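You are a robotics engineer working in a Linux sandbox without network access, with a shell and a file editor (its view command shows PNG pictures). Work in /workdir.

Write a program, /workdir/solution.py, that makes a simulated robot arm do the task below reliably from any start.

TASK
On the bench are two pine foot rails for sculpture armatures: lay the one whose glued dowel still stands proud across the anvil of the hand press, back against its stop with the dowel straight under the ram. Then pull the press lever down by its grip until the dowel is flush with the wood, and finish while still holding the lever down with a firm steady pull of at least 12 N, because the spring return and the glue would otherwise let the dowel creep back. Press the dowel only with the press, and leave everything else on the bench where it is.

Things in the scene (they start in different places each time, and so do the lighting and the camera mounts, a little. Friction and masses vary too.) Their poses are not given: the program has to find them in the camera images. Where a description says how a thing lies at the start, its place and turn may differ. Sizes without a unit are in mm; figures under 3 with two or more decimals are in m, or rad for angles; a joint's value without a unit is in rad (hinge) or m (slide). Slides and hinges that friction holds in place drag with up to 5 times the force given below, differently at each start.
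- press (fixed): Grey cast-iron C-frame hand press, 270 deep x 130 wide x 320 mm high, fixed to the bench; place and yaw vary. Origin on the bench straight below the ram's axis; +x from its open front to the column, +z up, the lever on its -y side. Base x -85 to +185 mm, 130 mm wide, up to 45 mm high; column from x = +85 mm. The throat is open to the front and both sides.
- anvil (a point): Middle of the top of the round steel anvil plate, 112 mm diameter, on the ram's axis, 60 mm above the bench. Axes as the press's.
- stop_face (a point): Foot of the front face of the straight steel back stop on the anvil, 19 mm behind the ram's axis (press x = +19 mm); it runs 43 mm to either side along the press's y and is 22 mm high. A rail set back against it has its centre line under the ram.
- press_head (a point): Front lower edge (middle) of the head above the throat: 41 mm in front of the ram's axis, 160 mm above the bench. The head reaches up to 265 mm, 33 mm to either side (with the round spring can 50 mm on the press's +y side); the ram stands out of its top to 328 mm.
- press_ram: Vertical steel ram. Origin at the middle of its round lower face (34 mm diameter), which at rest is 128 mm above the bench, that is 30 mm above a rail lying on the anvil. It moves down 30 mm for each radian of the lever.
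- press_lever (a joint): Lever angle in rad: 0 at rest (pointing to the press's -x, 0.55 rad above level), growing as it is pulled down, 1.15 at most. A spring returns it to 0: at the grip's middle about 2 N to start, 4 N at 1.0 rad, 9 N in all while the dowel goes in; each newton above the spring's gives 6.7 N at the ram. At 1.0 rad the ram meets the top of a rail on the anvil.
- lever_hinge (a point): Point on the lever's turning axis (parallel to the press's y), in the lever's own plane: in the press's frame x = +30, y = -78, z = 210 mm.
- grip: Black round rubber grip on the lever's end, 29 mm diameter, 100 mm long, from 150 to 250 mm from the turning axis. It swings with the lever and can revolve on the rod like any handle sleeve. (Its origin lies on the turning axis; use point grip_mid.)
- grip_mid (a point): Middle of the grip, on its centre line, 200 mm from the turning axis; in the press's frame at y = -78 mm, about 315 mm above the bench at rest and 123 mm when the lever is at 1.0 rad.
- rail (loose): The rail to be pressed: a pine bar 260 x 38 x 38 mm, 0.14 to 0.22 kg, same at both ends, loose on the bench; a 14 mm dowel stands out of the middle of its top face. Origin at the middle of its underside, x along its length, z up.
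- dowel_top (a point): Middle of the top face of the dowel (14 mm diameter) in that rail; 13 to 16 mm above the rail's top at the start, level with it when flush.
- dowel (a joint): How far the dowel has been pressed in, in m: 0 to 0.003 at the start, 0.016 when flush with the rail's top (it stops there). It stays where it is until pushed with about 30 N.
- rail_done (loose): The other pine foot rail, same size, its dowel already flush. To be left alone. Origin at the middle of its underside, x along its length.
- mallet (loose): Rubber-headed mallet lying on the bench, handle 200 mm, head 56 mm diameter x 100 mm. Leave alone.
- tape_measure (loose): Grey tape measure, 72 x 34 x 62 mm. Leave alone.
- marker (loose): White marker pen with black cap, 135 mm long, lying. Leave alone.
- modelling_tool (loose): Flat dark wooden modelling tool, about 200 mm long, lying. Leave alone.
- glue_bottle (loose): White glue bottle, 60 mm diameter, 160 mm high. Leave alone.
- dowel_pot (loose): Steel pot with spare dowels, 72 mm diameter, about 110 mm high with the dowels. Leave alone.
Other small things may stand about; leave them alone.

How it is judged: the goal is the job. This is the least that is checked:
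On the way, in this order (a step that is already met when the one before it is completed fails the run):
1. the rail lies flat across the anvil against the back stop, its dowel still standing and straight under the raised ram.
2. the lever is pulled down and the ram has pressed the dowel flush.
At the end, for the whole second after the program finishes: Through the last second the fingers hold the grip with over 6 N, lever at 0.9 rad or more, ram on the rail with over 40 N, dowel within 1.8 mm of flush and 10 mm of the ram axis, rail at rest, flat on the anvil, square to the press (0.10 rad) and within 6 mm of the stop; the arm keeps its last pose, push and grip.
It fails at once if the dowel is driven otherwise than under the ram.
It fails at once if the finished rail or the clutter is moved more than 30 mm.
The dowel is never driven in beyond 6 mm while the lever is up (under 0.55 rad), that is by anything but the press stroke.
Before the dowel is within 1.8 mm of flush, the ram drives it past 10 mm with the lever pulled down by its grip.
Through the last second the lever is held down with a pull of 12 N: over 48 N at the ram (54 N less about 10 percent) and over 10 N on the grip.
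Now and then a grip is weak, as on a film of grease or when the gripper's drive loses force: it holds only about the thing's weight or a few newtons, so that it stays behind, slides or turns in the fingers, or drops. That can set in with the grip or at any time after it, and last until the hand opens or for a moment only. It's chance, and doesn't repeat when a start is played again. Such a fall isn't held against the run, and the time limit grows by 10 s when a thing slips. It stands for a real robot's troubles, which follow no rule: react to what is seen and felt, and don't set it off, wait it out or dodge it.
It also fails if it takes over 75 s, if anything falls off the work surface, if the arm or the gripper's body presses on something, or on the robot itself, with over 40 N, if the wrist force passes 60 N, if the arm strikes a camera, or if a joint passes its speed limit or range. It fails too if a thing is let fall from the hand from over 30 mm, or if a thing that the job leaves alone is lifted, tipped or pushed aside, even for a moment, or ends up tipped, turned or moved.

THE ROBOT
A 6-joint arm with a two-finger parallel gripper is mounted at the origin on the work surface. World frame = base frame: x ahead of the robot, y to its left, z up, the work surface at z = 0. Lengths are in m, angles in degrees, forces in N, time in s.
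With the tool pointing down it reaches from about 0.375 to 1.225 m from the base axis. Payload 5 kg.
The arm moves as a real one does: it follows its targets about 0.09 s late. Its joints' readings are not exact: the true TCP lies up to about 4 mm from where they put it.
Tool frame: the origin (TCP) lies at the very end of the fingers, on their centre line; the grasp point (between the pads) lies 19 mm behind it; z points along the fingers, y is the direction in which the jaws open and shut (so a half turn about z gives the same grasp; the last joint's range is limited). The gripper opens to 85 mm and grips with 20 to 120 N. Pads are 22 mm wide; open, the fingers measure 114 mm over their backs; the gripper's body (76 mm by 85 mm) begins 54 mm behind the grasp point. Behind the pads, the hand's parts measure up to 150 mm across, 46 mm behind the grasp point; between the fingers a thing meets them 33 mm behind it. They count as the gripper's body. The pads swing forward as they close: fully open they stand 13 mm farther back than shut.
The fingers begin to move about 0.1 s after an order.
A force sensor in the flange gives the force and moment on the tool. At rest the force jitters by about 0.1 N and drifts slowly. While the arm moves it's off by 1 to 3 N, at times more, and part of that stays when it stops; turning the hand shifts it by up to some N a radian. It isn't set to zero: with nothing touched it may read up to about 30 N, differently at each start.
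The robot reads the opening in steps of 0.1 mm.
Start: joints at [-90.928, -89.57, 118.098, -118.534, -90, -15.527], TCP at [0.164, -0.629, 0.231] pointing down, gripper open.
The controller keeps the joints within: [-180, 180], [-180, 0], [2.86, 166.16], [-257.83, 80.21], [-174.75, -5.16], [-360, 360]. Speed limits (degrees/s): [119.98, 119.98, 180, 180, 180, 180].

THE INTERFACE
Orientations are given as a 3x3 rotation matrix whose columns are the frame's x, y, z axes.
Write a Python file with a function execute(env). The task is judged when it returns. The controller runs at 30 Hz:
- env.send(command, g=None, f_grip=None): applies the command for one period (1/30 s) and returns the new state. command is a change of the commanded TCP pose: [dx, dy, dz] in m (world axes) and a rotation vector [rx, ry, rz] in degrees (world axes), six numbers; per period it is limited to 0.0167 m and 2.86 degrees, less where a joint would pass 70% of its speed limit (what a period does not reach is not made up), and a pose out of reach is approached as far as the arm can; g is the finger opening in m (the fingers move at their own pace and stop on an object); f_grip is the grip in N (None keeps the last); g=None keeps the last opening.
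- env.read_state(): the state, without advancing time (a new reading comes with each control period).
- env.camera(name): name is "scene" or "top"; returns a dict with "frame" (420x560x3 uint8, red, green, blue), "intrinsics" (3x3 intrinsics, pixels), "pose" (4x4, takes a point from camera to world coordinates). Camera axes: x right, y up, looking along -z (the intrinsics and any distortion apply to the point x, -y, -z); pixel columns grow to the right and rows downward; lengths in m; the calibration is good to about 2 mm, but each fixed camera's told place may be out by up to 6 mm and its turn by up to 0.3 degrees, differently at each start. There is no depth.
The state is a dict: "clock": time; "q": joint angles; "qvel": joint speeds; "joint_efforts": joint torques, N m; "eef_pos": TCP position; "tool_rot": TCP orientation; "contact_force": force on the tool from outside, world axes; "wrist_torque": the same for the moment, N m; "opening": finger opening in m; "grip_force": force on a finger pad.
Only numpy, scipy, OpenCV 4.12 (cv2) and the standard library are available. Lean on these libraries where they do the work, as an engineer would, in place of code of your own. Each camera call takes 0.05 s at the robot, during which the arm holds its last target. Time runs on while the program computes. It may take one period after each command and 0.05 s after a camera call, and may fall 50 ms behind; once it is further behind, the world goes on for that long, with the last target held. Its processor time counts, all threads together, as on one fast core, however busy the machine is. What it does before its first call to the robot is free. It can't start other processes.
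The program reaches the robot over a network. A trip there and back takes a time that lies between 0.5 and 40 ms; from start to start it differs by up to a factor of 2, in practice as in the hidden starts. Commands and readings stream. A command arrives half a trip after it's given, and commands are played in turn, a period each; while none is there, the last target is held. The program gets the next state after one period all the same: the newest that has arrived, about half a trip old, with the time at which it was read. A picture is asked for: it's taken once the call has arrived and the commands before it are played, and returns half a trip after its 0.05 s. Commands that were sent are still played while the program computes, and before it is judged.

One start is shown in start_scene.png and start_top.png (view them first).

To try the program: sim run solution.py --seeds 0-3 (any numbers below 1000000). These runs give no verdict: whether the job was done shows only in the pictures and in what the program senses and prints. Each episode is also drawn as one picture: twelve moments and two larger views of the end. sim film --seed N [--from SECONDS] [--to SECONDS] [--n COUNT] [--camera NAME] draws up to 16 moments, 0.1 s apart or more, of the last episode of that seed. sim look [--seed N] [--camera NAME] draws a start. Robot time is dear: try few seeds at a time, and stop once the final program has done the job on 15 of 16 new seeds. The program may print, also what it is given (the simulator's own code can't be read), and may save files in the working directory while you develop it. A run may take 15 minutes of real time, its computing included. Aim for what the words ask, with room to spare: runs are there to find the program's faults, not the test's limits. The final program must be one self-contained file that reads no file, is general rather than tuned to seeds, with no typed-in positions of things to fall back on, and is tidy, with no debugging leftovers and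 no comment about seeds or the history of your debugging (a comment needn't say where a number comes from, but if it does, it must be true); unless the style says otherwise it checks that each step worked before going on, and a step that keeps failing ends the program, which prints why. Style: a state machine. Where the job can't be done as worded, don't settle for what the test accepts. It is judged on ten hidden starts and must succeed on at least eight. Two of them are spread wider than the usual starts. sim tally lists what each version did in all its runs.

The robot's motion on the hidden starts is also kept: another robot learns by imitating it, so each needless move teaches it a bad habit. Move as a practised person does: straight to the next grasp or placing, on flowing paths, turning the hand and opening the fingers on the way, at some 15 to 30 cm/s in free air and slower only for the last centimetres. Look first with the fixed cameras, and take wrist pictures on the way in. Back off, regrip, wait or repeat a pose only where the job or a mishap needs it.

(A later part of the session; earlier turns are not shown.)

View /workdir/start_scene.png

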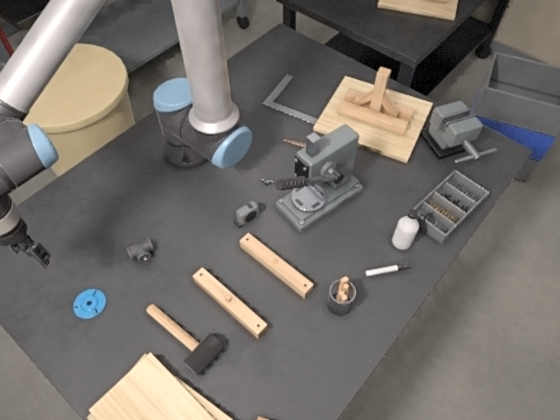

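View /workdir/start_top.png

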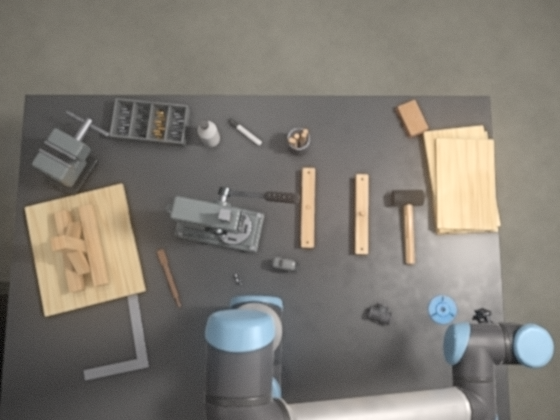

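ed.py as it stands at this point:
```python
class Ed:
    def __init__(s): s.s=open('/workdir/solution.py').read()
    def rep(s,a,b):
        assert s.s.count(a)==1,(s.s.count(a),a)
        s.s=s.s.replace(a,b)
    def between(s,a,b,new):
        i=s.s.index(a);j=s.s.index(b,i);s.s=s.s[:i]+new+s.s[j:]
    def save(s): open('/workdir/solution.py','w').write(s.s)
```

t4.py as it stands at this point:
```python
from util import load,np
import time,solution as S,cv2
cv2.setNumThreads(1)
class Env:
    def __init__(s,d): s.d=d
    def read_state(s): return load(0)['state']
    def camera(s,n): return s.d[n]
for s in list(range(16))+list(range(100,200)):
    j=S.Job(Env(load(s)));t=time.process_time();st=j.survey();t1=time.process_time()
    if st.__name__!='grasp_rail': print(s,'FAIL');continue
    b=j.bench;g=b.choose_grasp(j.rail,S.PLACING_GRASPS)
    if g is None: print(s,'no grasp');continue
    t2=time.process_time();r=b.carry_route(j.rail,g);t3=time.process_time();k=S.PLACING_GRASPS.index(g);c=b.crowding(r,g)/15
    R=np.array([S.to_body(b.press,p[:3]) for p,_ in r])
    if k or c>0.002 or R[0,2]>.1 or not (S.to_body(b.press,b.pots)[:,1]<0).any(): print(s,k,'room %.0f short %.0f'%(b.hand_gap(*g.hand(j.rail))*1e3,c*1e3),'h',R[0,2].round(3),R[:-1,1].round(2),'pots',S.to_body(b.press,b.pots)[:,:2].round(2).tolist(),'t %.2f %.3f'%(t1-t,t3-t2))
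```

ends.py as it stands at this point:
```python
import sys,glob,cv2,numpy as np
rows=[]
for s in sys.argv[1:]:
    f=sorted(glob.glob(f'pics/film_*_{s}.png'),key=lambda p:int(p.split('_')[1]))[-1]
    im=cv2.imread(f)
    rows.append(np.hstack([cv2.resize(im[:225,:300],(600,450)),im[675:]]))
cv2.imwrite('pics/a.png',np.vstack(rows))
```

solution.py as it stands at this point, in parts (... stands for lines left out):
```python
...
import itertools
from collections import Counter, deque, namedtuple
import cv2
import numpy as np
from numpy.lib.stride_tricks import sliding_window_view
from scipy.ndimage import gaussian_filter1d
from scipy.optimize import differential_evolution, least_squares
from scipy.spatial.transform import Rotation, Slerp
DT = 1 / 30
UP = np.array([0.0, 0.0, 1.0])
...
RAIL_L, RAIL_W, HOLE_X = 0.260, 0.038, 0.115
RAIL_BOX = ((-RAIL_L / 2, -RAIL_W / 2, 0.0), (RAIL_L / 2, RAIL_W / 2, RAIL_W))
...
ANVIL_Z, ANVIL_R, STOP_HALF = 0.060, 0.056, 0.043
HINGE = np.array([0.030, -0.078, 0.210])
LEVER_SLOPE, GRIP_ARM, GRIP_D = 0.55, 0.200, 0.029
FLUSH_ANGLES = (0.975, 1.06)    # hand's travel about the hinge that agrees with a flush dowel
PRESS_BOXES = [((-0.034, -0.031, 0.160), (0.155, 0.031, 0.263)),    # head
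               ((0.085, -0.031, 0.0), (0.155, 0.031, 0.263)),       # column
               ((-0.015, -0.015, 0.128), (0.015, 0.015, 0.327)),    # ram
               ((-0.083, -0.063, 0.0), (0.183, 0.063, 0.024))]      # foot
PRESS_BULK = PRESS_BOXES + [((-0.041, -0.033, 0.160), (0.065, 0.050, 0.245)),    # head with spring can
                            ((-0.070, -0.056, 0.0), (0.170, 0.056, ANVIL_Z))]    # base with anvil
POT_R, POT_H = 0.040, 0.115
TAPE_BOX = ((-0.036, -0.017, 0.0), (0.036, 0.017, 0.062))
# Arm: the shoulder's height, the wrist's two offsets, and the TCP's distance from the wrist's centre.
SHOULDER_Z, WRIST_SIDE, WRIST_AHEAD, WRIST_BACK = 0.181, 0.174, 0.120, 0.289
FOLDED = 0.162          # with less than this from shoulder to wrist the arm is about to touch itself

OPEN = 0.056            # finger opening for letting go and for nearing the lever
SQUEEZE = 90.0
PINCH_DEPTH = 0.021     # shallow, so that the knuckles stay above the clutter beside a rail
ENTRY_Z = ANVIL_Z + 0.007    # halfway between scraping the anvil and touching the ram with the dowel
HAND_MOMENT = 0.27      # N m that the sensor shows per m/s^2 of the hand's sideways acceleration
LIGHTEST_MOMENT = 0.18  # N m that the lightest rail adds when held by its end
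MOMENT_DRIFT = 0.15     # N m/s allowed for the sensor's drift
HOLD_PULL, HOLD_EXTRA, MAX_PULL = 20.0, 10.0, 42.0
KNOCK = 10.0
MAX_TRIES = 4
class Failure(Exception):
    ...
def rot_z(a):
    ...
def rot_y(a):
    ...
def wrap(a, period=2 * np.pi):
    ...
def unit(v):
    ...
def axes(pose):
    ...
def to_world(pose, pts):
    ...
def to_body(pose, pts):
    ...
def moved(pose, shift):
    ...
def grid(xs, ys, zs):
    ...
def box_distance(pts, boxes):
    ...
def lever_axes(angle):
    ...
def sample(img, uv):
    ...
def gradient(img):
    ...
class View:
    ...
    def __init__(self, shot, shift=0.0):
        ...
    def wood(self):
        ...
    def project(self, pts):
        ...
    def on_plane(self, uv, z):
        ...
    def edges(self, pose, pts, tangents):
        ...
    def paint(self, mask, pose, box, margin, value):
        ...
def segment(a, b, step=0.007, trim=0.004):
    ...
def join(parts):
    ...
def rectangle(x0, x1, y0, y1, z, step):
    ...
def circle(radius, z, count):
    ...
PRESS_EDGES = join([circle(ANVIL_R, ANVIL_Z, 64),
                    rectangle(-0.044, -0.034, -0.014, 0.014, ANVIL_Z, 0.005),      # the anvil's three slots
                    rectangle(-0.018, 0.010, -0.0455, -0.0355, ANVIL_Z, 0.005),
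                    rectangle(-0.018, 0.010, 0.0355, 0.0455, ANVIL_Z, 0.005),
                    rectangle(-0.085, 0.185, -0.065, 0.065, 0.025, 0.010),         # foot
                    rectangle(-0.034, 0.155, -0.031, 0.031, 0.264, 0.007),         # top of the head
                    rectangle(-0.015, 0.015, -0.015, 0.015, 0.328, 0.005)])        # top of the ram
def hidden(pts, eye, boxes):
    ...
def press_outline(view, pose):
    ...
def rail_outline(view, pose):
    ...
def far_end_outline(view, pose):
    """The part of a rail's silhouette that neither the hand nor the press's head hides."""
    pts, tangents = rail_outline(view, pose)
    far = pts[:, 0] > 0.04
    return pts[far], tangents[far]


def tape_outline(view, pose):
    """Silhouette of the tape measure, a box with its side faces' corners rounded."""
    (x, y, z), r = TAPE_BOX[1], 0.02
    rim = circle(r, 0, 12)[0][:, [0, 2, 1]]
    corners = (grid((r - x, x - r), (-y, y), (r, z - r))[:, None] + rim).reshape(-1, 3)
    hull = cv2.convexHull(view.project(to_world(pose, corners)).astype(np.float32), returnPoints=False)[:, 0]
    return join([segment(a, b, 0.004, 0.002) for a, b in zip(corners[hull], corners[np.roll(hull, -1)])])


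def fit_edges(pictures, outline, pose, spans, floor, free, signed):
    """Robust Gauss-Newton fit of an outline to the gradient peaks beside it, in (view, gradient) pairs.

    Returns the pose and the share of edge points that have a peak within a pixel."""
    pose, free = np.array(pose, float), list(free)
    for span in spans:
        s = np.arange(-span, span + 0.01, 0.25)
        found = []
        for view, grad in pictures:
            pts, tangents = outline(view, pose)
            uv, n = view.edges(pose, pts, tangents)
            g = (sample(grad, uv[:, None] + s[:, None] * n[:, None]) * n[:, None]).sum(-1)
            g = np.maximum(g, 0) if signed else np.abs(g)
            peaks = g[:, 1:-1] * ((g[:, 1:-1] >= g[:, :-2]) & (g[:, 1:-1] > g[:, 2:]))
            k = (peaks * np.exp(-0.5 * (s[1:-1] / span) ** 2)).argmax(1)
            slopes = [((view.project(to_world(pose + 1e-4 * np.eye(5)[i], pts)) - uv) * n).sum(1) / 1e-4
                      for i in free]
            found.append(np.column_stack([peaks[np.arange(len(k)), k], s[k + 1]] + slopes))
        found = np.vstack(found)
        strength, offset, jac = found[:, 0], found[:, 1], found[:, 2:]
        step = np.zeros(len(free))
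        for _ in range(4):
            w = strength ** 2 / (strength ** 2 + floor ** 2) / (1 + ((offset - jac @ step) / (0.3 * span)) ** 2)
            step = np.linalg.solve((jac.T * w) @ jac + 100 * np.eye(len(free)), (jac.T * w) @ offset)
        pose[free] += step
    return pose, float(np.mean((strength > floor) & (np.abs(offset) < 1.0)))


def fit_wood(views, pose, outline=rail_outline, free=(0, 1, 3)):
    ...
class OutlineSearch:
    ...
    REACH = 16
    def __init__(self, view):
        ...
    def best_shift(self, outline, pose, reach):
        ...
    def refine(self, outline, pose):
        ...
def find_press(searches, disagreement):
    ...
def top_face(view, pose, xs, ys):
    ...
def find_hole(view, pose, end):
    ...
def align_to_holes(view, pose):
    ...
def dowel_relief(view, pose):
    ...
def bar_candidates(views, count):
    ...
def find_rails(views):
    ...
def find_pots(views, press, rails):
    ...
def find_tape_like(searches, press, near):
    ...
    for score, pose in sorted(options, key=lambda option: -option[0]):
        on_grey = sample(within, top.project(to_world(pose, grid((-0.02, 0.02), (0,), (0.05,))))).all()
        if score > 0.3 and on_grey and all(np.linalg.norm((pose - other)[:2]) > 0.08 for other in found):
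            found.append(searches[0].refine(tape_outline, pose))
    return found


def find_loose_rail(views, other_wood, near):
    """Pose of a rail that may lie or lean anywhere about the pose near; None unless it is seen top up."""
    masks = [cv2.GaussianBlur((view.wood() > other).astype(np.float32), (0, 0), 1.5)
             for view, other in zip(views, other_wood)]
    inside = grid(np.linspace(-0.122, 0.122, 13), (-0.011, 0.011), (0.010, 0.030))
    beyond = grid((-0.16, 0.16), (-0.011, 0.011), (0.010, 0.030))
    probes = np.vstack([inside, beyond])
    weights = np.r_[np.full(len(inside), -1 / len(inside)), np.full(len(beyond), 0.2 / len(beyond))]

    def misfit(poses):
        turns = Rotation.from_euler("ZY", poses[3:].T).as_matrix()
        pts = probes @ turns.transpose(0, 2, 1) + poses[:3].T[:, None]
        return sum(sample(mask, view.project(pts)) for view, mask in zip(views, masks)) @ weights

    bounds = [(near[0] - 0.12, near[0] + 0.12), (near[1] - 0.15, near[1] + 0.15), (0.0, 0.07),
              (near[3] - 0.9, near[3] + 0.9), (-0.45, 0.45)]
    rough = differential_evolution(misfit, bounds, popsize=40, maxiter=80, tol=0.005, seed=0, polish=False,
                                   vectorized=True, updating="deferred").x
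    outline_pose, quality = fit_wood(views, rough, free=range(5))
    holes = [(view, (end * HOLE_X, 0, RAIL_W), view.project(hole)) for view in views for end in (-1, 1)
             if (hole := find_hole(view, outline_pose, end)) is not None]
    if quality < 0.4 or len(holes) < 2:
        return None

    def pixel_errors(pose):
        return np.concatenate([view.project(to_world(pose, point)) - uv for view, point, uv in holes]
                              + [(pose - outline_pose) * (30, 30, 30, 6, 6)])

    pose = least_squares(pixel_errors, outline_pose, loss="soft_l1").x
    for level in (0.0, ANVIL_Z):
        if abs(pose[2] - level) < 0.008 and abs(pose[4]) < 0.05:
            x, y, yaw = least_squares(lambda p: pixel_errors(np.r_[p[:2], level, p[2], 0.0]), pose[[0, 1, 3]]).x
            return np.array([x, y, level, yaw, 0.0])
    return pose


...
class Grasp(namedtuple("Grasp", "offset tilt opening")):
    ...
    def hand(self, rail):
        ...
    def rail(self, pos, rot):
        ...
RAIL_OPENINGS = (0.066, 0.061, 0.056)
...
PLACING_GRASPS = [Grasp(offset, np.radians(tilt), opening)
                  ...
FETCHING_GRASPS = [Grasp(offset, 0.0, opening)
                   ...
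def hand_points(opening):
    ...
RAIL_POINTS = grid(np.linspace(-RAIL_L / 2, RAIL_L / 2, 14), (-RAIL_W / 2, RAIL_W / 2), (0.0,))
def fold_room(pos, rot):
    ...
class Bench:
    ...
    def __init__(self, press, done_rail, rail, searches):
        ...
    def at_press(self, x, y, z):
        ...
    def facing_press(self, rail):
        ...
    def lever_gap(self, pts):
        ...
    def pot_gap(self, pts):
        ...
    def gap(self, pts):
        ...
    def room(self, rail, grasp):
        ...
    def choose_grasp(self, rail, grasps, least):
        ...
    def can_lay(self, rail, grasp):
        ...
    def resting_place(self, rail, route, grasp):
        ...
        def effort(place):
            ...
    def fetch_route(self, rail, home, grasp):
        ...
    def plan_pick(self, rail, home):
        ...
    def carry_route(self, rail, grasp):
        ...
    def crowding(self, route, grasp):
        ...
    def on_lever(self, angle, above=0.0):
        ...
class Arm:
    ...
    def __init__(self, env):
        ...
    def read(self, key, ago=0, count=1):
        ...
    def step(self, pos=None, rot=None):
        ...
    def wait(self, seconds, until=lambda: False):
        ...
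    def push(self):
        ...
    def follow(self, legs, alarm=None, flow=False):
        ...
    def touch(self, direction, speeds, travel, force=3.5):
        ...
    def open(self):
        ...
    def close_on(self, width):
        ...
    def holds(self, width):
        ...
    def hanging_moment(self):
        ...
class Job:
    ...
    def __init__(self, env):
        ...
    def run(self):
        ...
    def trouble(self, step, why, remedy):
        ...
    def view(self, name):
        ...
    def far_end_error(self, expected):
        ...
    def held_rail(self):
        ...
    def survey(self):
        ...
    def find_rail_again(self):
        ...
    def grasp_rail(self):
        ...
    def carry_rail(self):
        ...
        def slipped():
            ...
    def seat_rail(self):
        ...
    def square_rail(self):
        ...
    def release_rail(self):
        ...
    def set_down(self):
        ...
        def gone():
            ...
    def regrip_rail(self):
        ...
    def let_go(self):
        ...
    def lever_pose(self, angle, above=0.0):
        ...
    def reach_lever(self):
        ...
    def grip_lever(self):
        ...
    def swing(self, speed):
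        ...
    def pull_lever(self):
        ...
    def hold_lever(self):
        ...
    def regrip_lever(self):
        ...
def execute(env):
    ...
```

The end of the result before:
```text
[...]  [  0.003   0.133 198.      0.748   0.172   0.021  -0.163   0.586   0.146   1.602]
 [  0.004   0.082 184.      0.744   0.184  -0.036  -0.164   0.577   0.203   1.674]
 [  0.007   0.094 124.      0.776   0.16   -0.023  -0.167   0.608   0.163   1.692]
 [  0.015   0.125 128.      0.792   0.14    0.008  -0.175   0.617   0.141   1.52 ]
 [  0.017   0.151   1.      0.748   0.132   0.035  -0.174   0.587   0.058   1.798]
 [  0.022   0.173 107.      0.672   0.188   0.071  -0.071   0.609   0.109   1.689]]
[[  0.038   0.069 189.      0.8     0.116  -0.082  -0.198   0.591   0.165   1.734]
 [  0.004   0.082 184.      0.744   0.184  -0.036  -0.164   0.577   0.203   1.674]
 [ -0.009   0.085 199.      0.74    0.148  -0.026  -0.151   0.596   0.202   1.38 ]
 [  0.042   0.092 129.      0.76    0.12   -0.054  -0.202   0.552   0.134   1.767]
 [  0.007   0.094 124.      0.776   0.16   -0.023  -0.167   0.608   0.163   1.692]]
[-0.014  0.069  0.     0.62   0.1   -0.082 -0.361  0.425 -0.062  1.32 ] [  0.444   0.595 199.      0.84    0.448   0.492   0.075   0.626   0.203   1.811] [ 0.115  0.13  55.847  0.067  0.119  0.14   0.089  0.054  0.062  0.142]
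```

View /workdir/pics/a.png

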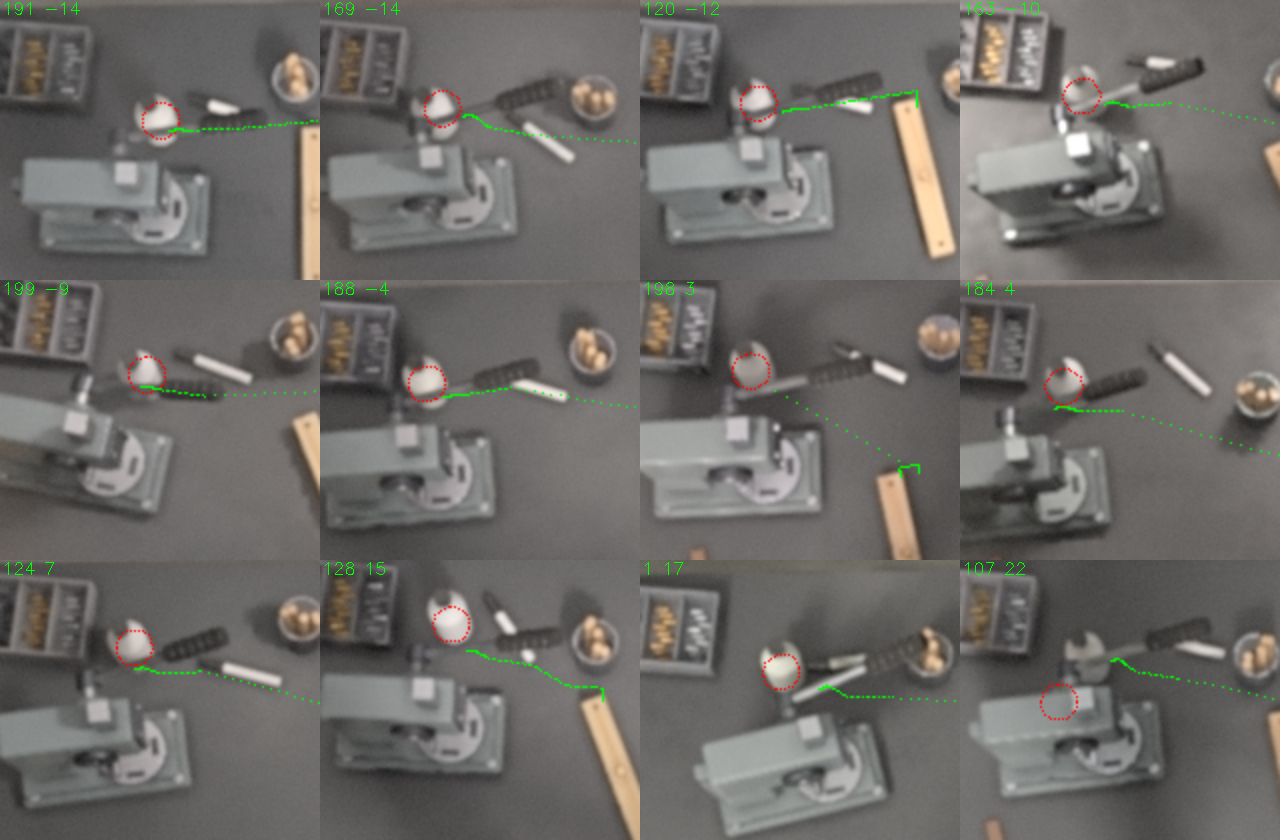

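```bash
cd /workdir && cat util.py; sed -n 1,14p t4.py; cat > t10.py <<'E'
from util import *
import solution as S,sys,time
exec(open('t4.py').read().split('for s in')[0].split('cv2.setNumThreads(1)')[1])
T=[]
for s,p in ((191,(.728,.116)),(169,(.752,.168)),(163,(.748,.176)),(199,(.74,.148)),(107,(.75,.16)),(128,(.792,.14)),(3,(.77,.16)),(6,(.77,.16))):
    j=S.Job(Env(load(s)));j.survey();col=[]
    for n in ('top','scene'):
        v=j.view(n);u=v.project(np.r_[p,.07]).astype(int)
        col.append(cv2.resize(v.rgb[u[1]-38:u[1]+38,u[0]-38:u[0]+38,::-1].astype(np.uint8),None,fx=6,fy=6,interpolation=cv2.INTER_CUBIC))
    T.append(np.hstack(col))
cv2.imwrite('pics/a.png',np.vstack([np.hstack(T[i:i+2]) for i in range(0,8,2)]))
E
python3 t10.py
```

View /workdir/pics/a.png

```text
import pickle,cv2,numpy as np
np.set_printoptions(precision=4,suppress=True,linewidth=160)
def load(s): return pickle.load(open(f'/workdir/data/s{s}.pkl','rb'))
def proj(c,P):
    T=c['pose'];K=c['intrinsics'];p=(np.asarray(P)-T[:3,3])@T[:3,:3]
    return np.stack([K[0,2]+K[0,0]*p[...,0]/-p[...,2],K[1,2]+K[1,1]*p[...,1]/p[...,2]],-1)
def back(c,uv,z):
    T=c['pose'];K=c['intrinsics'];uv=np.asarray(uv,float)
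    d=np.stack([(uv[...,0]-K[0,2])/K[0,0],-(uv[...,1]-K[1,2])/K[1,1],-np.ones(uv.shape[:-1])],-1)@T[:3,:3].T
    return T[:3,3]+d*((z-T[2,3])/d[...,2])[...,None]
from util import load,np
import time,solution as S,cv2
cv2.setNumThreads(1)
class Env:
    def __init__(s,d): s.d=d
    def read_state(s): return load(0)['state']
    def camera(s,n): return s.d[n]
for s in list(range(16))+list(range(100,200)):
    j=S.Job(Env(load(s)));t=time.process_time();st=j.survey();t1=time.process_time()
    if st.__name__!='grasp_rail': print(s,'FAIL');continue
    b=j.bench;g=b.choose_grasp(j.rail,S.PLACING_GRASPS)
    if g is None: print(s,'no grasp');continue
    t2=time.process_time();r=b.carry_route(j.rail,g);t3=time.process_time();k=S.PLACING_GRASPS.index(g);c=b.crowding(r,g)/15
    R=np.array([S.to_body(b.press,p[:3]) for p,_ in r])
```

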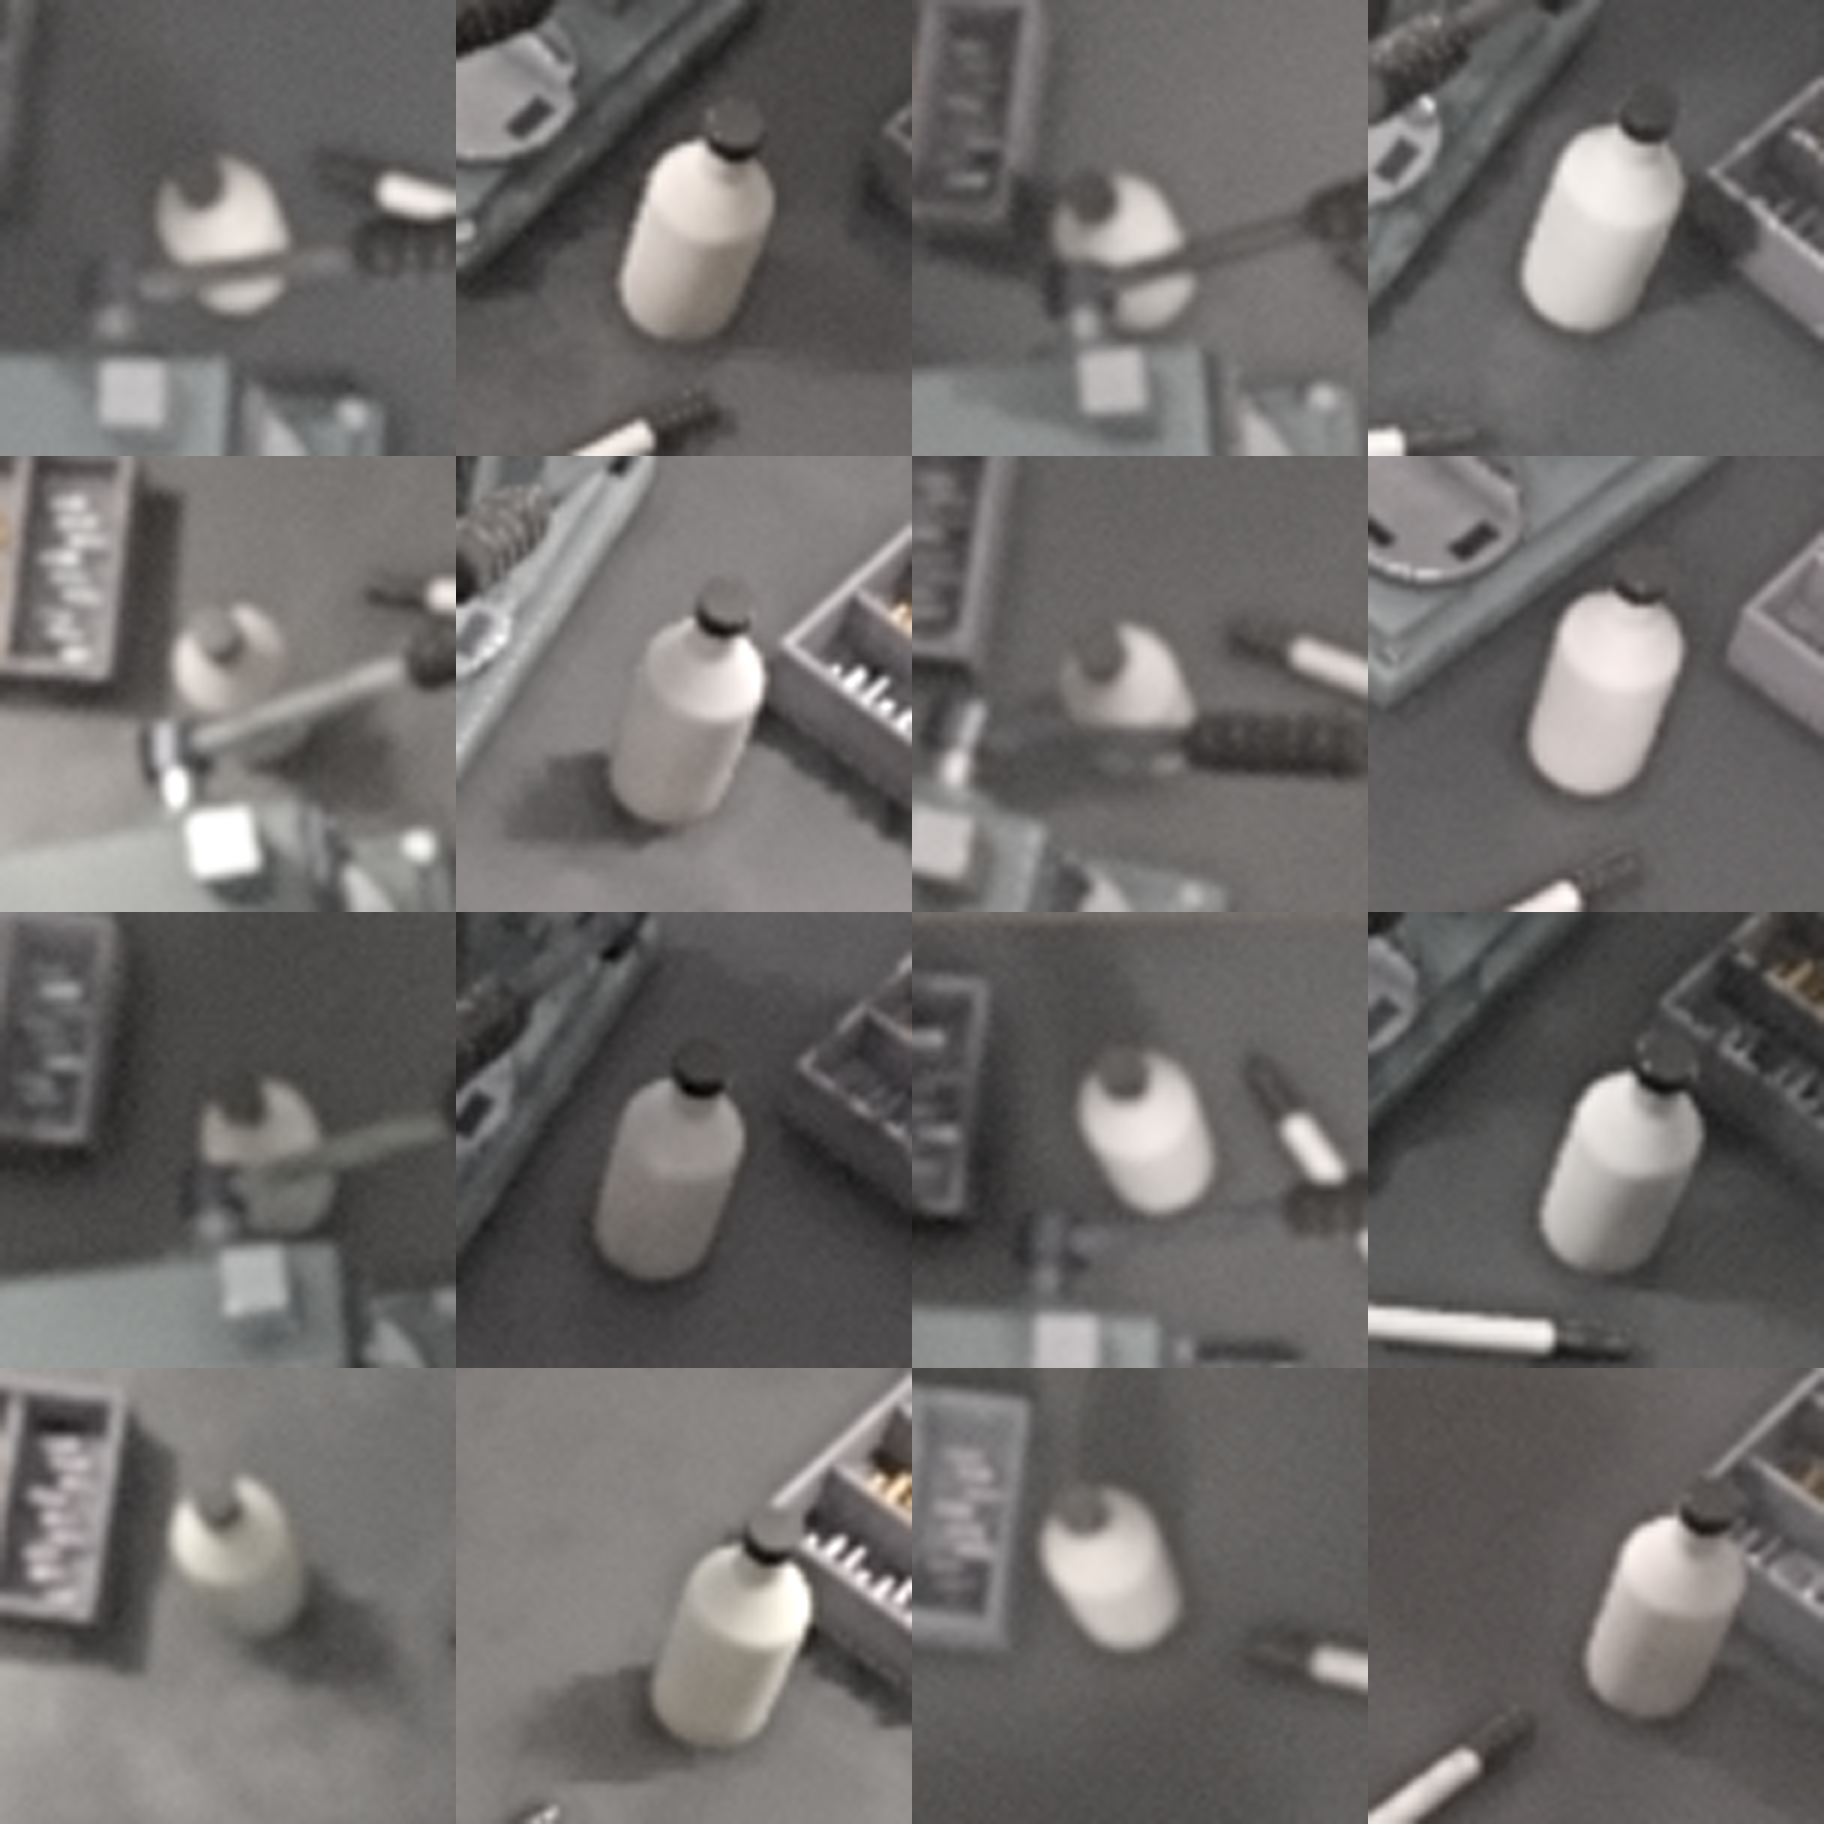

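```bash
cd /workdir && cat > t11.py <<'E'
from util import *
import solution as S,sys,time,pickle
from solution import *
exec(open('t4.py').read().split('for s in')[0].split('cv2.setNumThreads(1)')[1])
cv2.setNumThreads(1)
def mk(r,h,z0=0.002):
    def o(view,pose):
        corners=np.vstack([circle(r,z,24)[0] for z in (z0,h)])
        hull=cv2.convexHull(view.project(to_world(pose,corners)).astype(np.float32),returnPoints=False)[:,0]
        return join([segment(a,b,0.004,0.002) for a,b in zip(corners[hull],corners[np.roll(hull,-1)])])
    return o
D=[]
for s in list(range(16))+list(range(100,200)):
    j=S.Job(Env(load(s)));j.survey();se=[OutlineSearch(j.view(n)) for n in ('top','scene')];b=j.bench
    o=mk(.03,.105)
    c=[se[1].best_shift(o,np.array([x,y,0,0,0]),16) for x in np.arange(.68,.88,.05) for y in np.arange(.05,.32,.05)]
    sc,p=max(c,key=lambda t:t[0]);other=max(t[0] for t in c if np.linalg.norm(t[1]-p)>.05)
    p=se[1].refine(o,p);st,pt=se[0].best_shift(o,p,2);pt=se[0].refine(o,pt)
    D.append((s,sc,other,st,*to_body(b.press,p[:3])[:2],*(to_body(b.press,pt[:3])-to_body(b.press,p[:3]))[:2],*p[:2]))
    if s<8:
        g={(r,h):sum(q.best_shift(mk(r,h),p,3)[0] for q in se) for r in (.027,.028,.029,.03,.031,.032) for h in (.09,.095,.1,.105,.11,.115,.12)}
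        print(s,sorted(g,key=g.get)[-3:])
D=np.array(D);print(D.min(0),D.max(0),D.mean(0),D.std(0),sep='\n');print(D[np.argsort(-D[:,5])][:22]);print(np.sort(D[:,1])[:8],np.sort(D[:,2])[-8:])
E
python3 t11.py
```

```text
0 [(0.031, 0.095), (0.03, 0.1), (0.031, 0.1)]
1 [(0.031, 0.09), (0.03, 0.095), (0.03, 0.1)]
2 [(0.032, 0.095), (0.031, 0.1), (0.031, 0.095)]
3 [(0.03, 0.1), (0.031, 0.09), (0.031, 0.095)]
4 [(0.03, 0.095), (0.031, 0.095), (0.031, 0.09)]
5 [(0.03, 0.095), (0.03, 0.105), (0.031, 0.095)]
6 [(0.03, 0.1), (0.031, 0.095), (0.03, 0.095)]
7 [(0.03, 0.095), (0.031, 0.095), (0.031, 0.09)]
[ 0.      0.1897  0.1325  0.0331 -0.0794 -0.3552 -0.0146 -0.0107  0.6174  0.1026]
[199.       0.4414   0.2638   0.4125   0.2956   0.0243   0.0133   0.0092   0.8182   0.26  ]
[129.9138   0.3492   0.173    0.3042   0.0682  -0.2158  -0.0009  -0.0009   0.7642   0.1549]
[55.8469  0.0691  0.0273  0.0901  0.0753  0.0693  0.0027  0.0027  0.031   0.0258]
[[141.       0.2796   0.2461   0.0668   0.1892   0.0243  -0.0146   0.0061   0.6174   0.26  ]
 [125.       0.2485   0.2333   0.0342   0.1745   0.0162   0.0054   0.0079   0.6294   0.1683]
 [197.       0.4227   0.1493   0.2872   0.1078  -0.1237  -0.0019  -0.0005   0.7249   0.1388]
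 [131.       0.3683   0.1416   0.3548   0.183   -0.1257  -0.0031  -0.0014   0.736    0.1691]
 [140.       0.3599   0.1559   0.1316   0.0721  -0.1262  -0.0059   0.0063   0.7249   0.1407]
 [193.       0.4228   0.1945   0.3124   0.1175  -0.1277  -0.0013  -0.002    0.7365   0.1815]
 [155.       0.4154   0.1953   0.2078   0.0377  -0.1317  -0.001   -0.0017   0.7365   0.1816]
 [164.       0.3194   0.1918   0.3172   0.1594  -0.1334   0.0003  -0.0034   0.7701   0.1565]
 [172.       0.3814   0.1605   0.3094   0.1089  -0.1346   0.0004  -0.004    0.7238   0.1897]
 [144.       0.3663   0.1713   0.3858   0.1713  -0.1356  -0.0003  -0.0018   0.721    0.1836]
 [119.       0.4019   0.1797   0.3772   0.1099  -0.1409  -0.0008  -0.       0.75     0.1299]
 [ 11.       0.3707   0.189    0.3153   0.1047  -0.1415  -0.0024  -0.0024   0.756    0.1434]
 [169.       0.4157   0.1911   0.2556   0.0285  -0.142   -0.001    0.001    0.7463   0.1816]
 [107.       0.3641   0.1748   0.2366   0.0192  -0.1431  -0.0014  -0.0006   0.7492   0.1454]
 [120.       0.3899   0.1971   0.2717   0.0297  -0.1442  -0.0023  -0.0048   0.7516   0.1703]
 [100.       0.2916   0.2119   0.3046   0.0978  -0.1451  -0.0008  -0.0018   0.7669   0.1026]
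 [199.       0.4341   0.2032   0.212   -0.0151  -0.1452   0.      -0.0026   0.7362   0.1595]
 [191.       0.3937   0.1954   0.2928   0.002   -0.1464  -0.0013  -0.0015   0.7287   0.1234]
 [146.       0.3275   0.1634   0.1738   0.0463  -0.1502  -0.      -0.0037   0.7553   0.1341]
 [153.       0.3723   0.2048   0.2896   0.0623  -0.1507  -0.0034  -0.0022   0.7409   0.1801]
 [136.       0.3375   0.155    0.4016   0.2422  -0.1519  -0.001   -0.0013   0.7538   0.185 ]
 [123.       0.3448   0.1667   0.1739   0.1966  -0.1526  -0.0088   0.0092   0.747    0.1362]]
[0.1897 0.1902 0.1981 0.2065 0.2158 0.2289 0.2296 0.2341] [0.213  0.2296 0.2331 0.2333 0.2443 0.2461 0.2461 0.2638]
```

```bash
cd /workdir && cp solution.py v18.py && python3 - <<'E'
from ed import Ed
e=Ed()
e.rep('''POT_R, POT_H = 0.040, 0.115
''','''POT_R, POT_H = 0.040, 0.115
BOTTLE_R, BOTTLE_SHOULDER, BOTTLE_H = 0.030, 0.096, 0.160
''')
e.between('def tape_outline','def fit_edges','''def convex_outline(view, pose, corners):
    hull = cv2.convexHull(view.project(to_world(pose, corners)).astype(np.float32), returnPoints=False)[:, 0]
    return join([segment(a, b, 0.004, 0.002) for a, b in zip(corners[hull], corners[np.roll(hull, -1)])])


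def tape_outline(view, pose):
    """Silhouette of the tape measure, a box with its side faces' corners rounded."""
    (x, y, z), r = TAPE_BOX[1], 0.02
    rim = circle(r, 0, 12)[0][:, [0, 2, 1]]
    return convex_outline(view, pose, (grid((r - x, x - r), (-y, y), (r, z - r))[:, None] + rim).reshape(-1, 3))


def bottle_outline(view, pose):
    """Silhouette of the glue bottle up to its shoulder."""
    return convex_outline(view, pose, np.vstack([circle(BOTTLE_R, z, 24)[0] for z in (0.002, BOTTLE_SHOULDER)]))


''')
e.rep('''def find_loose_rail(''','''def find_bottle(searches, press):
    """Place of the glue bottle if it stands on the press's lever side, where the rail's far end passes; or None."""
    options = []
    for spot in to_world(press, grid(np.arange(-0.18, 0.07, 0.04), (-0.13, -0.17, -0.21), (0,))):
        score, pose = searches[1].best_shift(bottle_outline, np.r_[spot, 0, 0], 10)
        options.append((score + searches[0].best_shift(bottle_outline, pose, 1)[0], pose))
    score, pose = max(options, key=lambda option: option[0])
    find_bottle.score=score
    if score < 0.42:
        return None
    pictures = [(search.view, search.grad) for search in searches]
    return fit_edges(pictures, bottle_outline, pose, (2, 1.5, 1.5), 0.015, (0, 1), signed=False)[0][:3]


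def find_loose_rail(''')
e.save()
E
cat > t12.py <<'E'
from util import *
import solution as S,sys,time,pickle
from solution import *
exec(open('t4.py').read().split('for s in')[0].split('cv2.setNumThreads(1)')[1])
cv2.setNumThreads(1);D=[];T=[];ts=[]
for s in list(range(16))+list(range(100,200)):
    j=S.Job(Env(load(s)));j.survey();se=[OutlineSearch(j.view(n)) for n in ('top','scene')];b=j.bench
    t=time.process_time();p=find_bottle(se,b.press);ts.append(time.process_time()-t)
    v=se[1].view;f=v.rgb[...,::-1].clip(0,255).astype(np.uint8).copy()
    c=v.project(to_world(b.press,(-.04,-.17,.05))).astype(int);f=cv2.resize(f[c[1]-45:c[1]+45,c[0]-45:c[0]+45],None,fx=1.8,fy=1.8)
    if p is not None:
        q=to_body(b.press,p);P=np.r_[p,0,0]
        d=[to_body(b.press,k.refine(bottle_outline,P)[:3])[1]-q[1] for k in se]
        gap=np.hypot(max(abs(q[0])-.019,0),max(-.13-q[1],0))-.03
        D.append((s,find_bottle.score,*q[:2]*1e3,gap*1e3,*np.array(d)*1e3))
        for u in (v.edges(P,*bottle_outline(v,P))[0]-c+45+.5)*1.8:
            if 0<=u.min() and u.max()<162: f[int(u[1]),int(u[0])]=(0,0,255)
    cv2.putText(f,'%d %.2f'%(s,find_bottle.score),(2,12),0,.45,(0,255,0));T.append(f)
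D=np.array(D);np.set_printoptions(precision=2);print(D[np.argsort(D[:,4])][:25],np.mean(ts))
T+=[0*f]*4;cv2.imwrite('pics/a.png',np.vstack([np.hstack(T[i:i+12]) for i in range(0,120,12)]))
E
python3 t12.py
```

View /workdir/pics/a.png

```text
[[  13.      0.48   14.1  -134.63  -25.37   -4.14    2.3 ]
 [ 107.      0.63   19.13 -143.08  -16.91   -1.72    0.56]
 [ 169.      0.69   28.38 -141.92  -14.83    0.67    0.18]
 [ 199.      0.66  -15.92 -145.98  -14.02   -3.49    1.43]
 [ 120.      0.68   27.51 -145.2   -12.58   -4.63    1.27]
 [ 191.      0.69    0.82 -147.46  -12.54   -1.07    1.8 ]
 [ 155.      0.61   37.75 -132.    -11.15   -3.8     0.55]
 [ 188.      0.71    8.82 -159.1    -0.9    -1.37    1.26]
 [ 146.      0.48   47.49 -149.89    4.75   -6.1     0.39]
 [ 198.      0.75   17.84 -168.02    8.02   -4.93    0.61]
 [ 124.      0.77  -15.74 -172.43   12.43   -2.89    0.17]
 [ 153.      0.66   58.76 -151.47   15.18   -4.1     0.66]
 [ 184.      0.67  -42.09 -170.37   16.51   -1.16    0.37]
 [ 140.      0.49   71.18 -126.87   22.18   -3.48    0.76]
 [ 122.      0.49   18.15 -182.62   22.62   -3.19    1.59]
 [ 127.      0.53  -11.97 -182.63   22.63   -2.19    0.38]
 [   1.      0.64   31.46 -182.22   23.69   -3.17    0.32]
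 [ 117.      0.75   48.9  -176.37   25.17   -2.68    0.76]
 [ 128.      0.8    10.84 -187.22   27.22   -1.9     1.92]
 [   0.      0.46  -38.64 -184.68   28.1    -0.45    0.42]
 [ 138.      0.42   65.82 -166.68   29.48   -3.85    0.52]
 [ 104.      0.76   52.38 -179.6    29.78   -0.71    1.19]
 [ 157.      0.57   33.58 -189.72   31.47   -1.8     2.08]
 [ 134.      0.8    50.83 -182.6    31.48   -3.85    0.8 ]
 [ 101.      0.8    19.16 -192.9    32.9     0.7     0.88]] 0.029123603086206998
```

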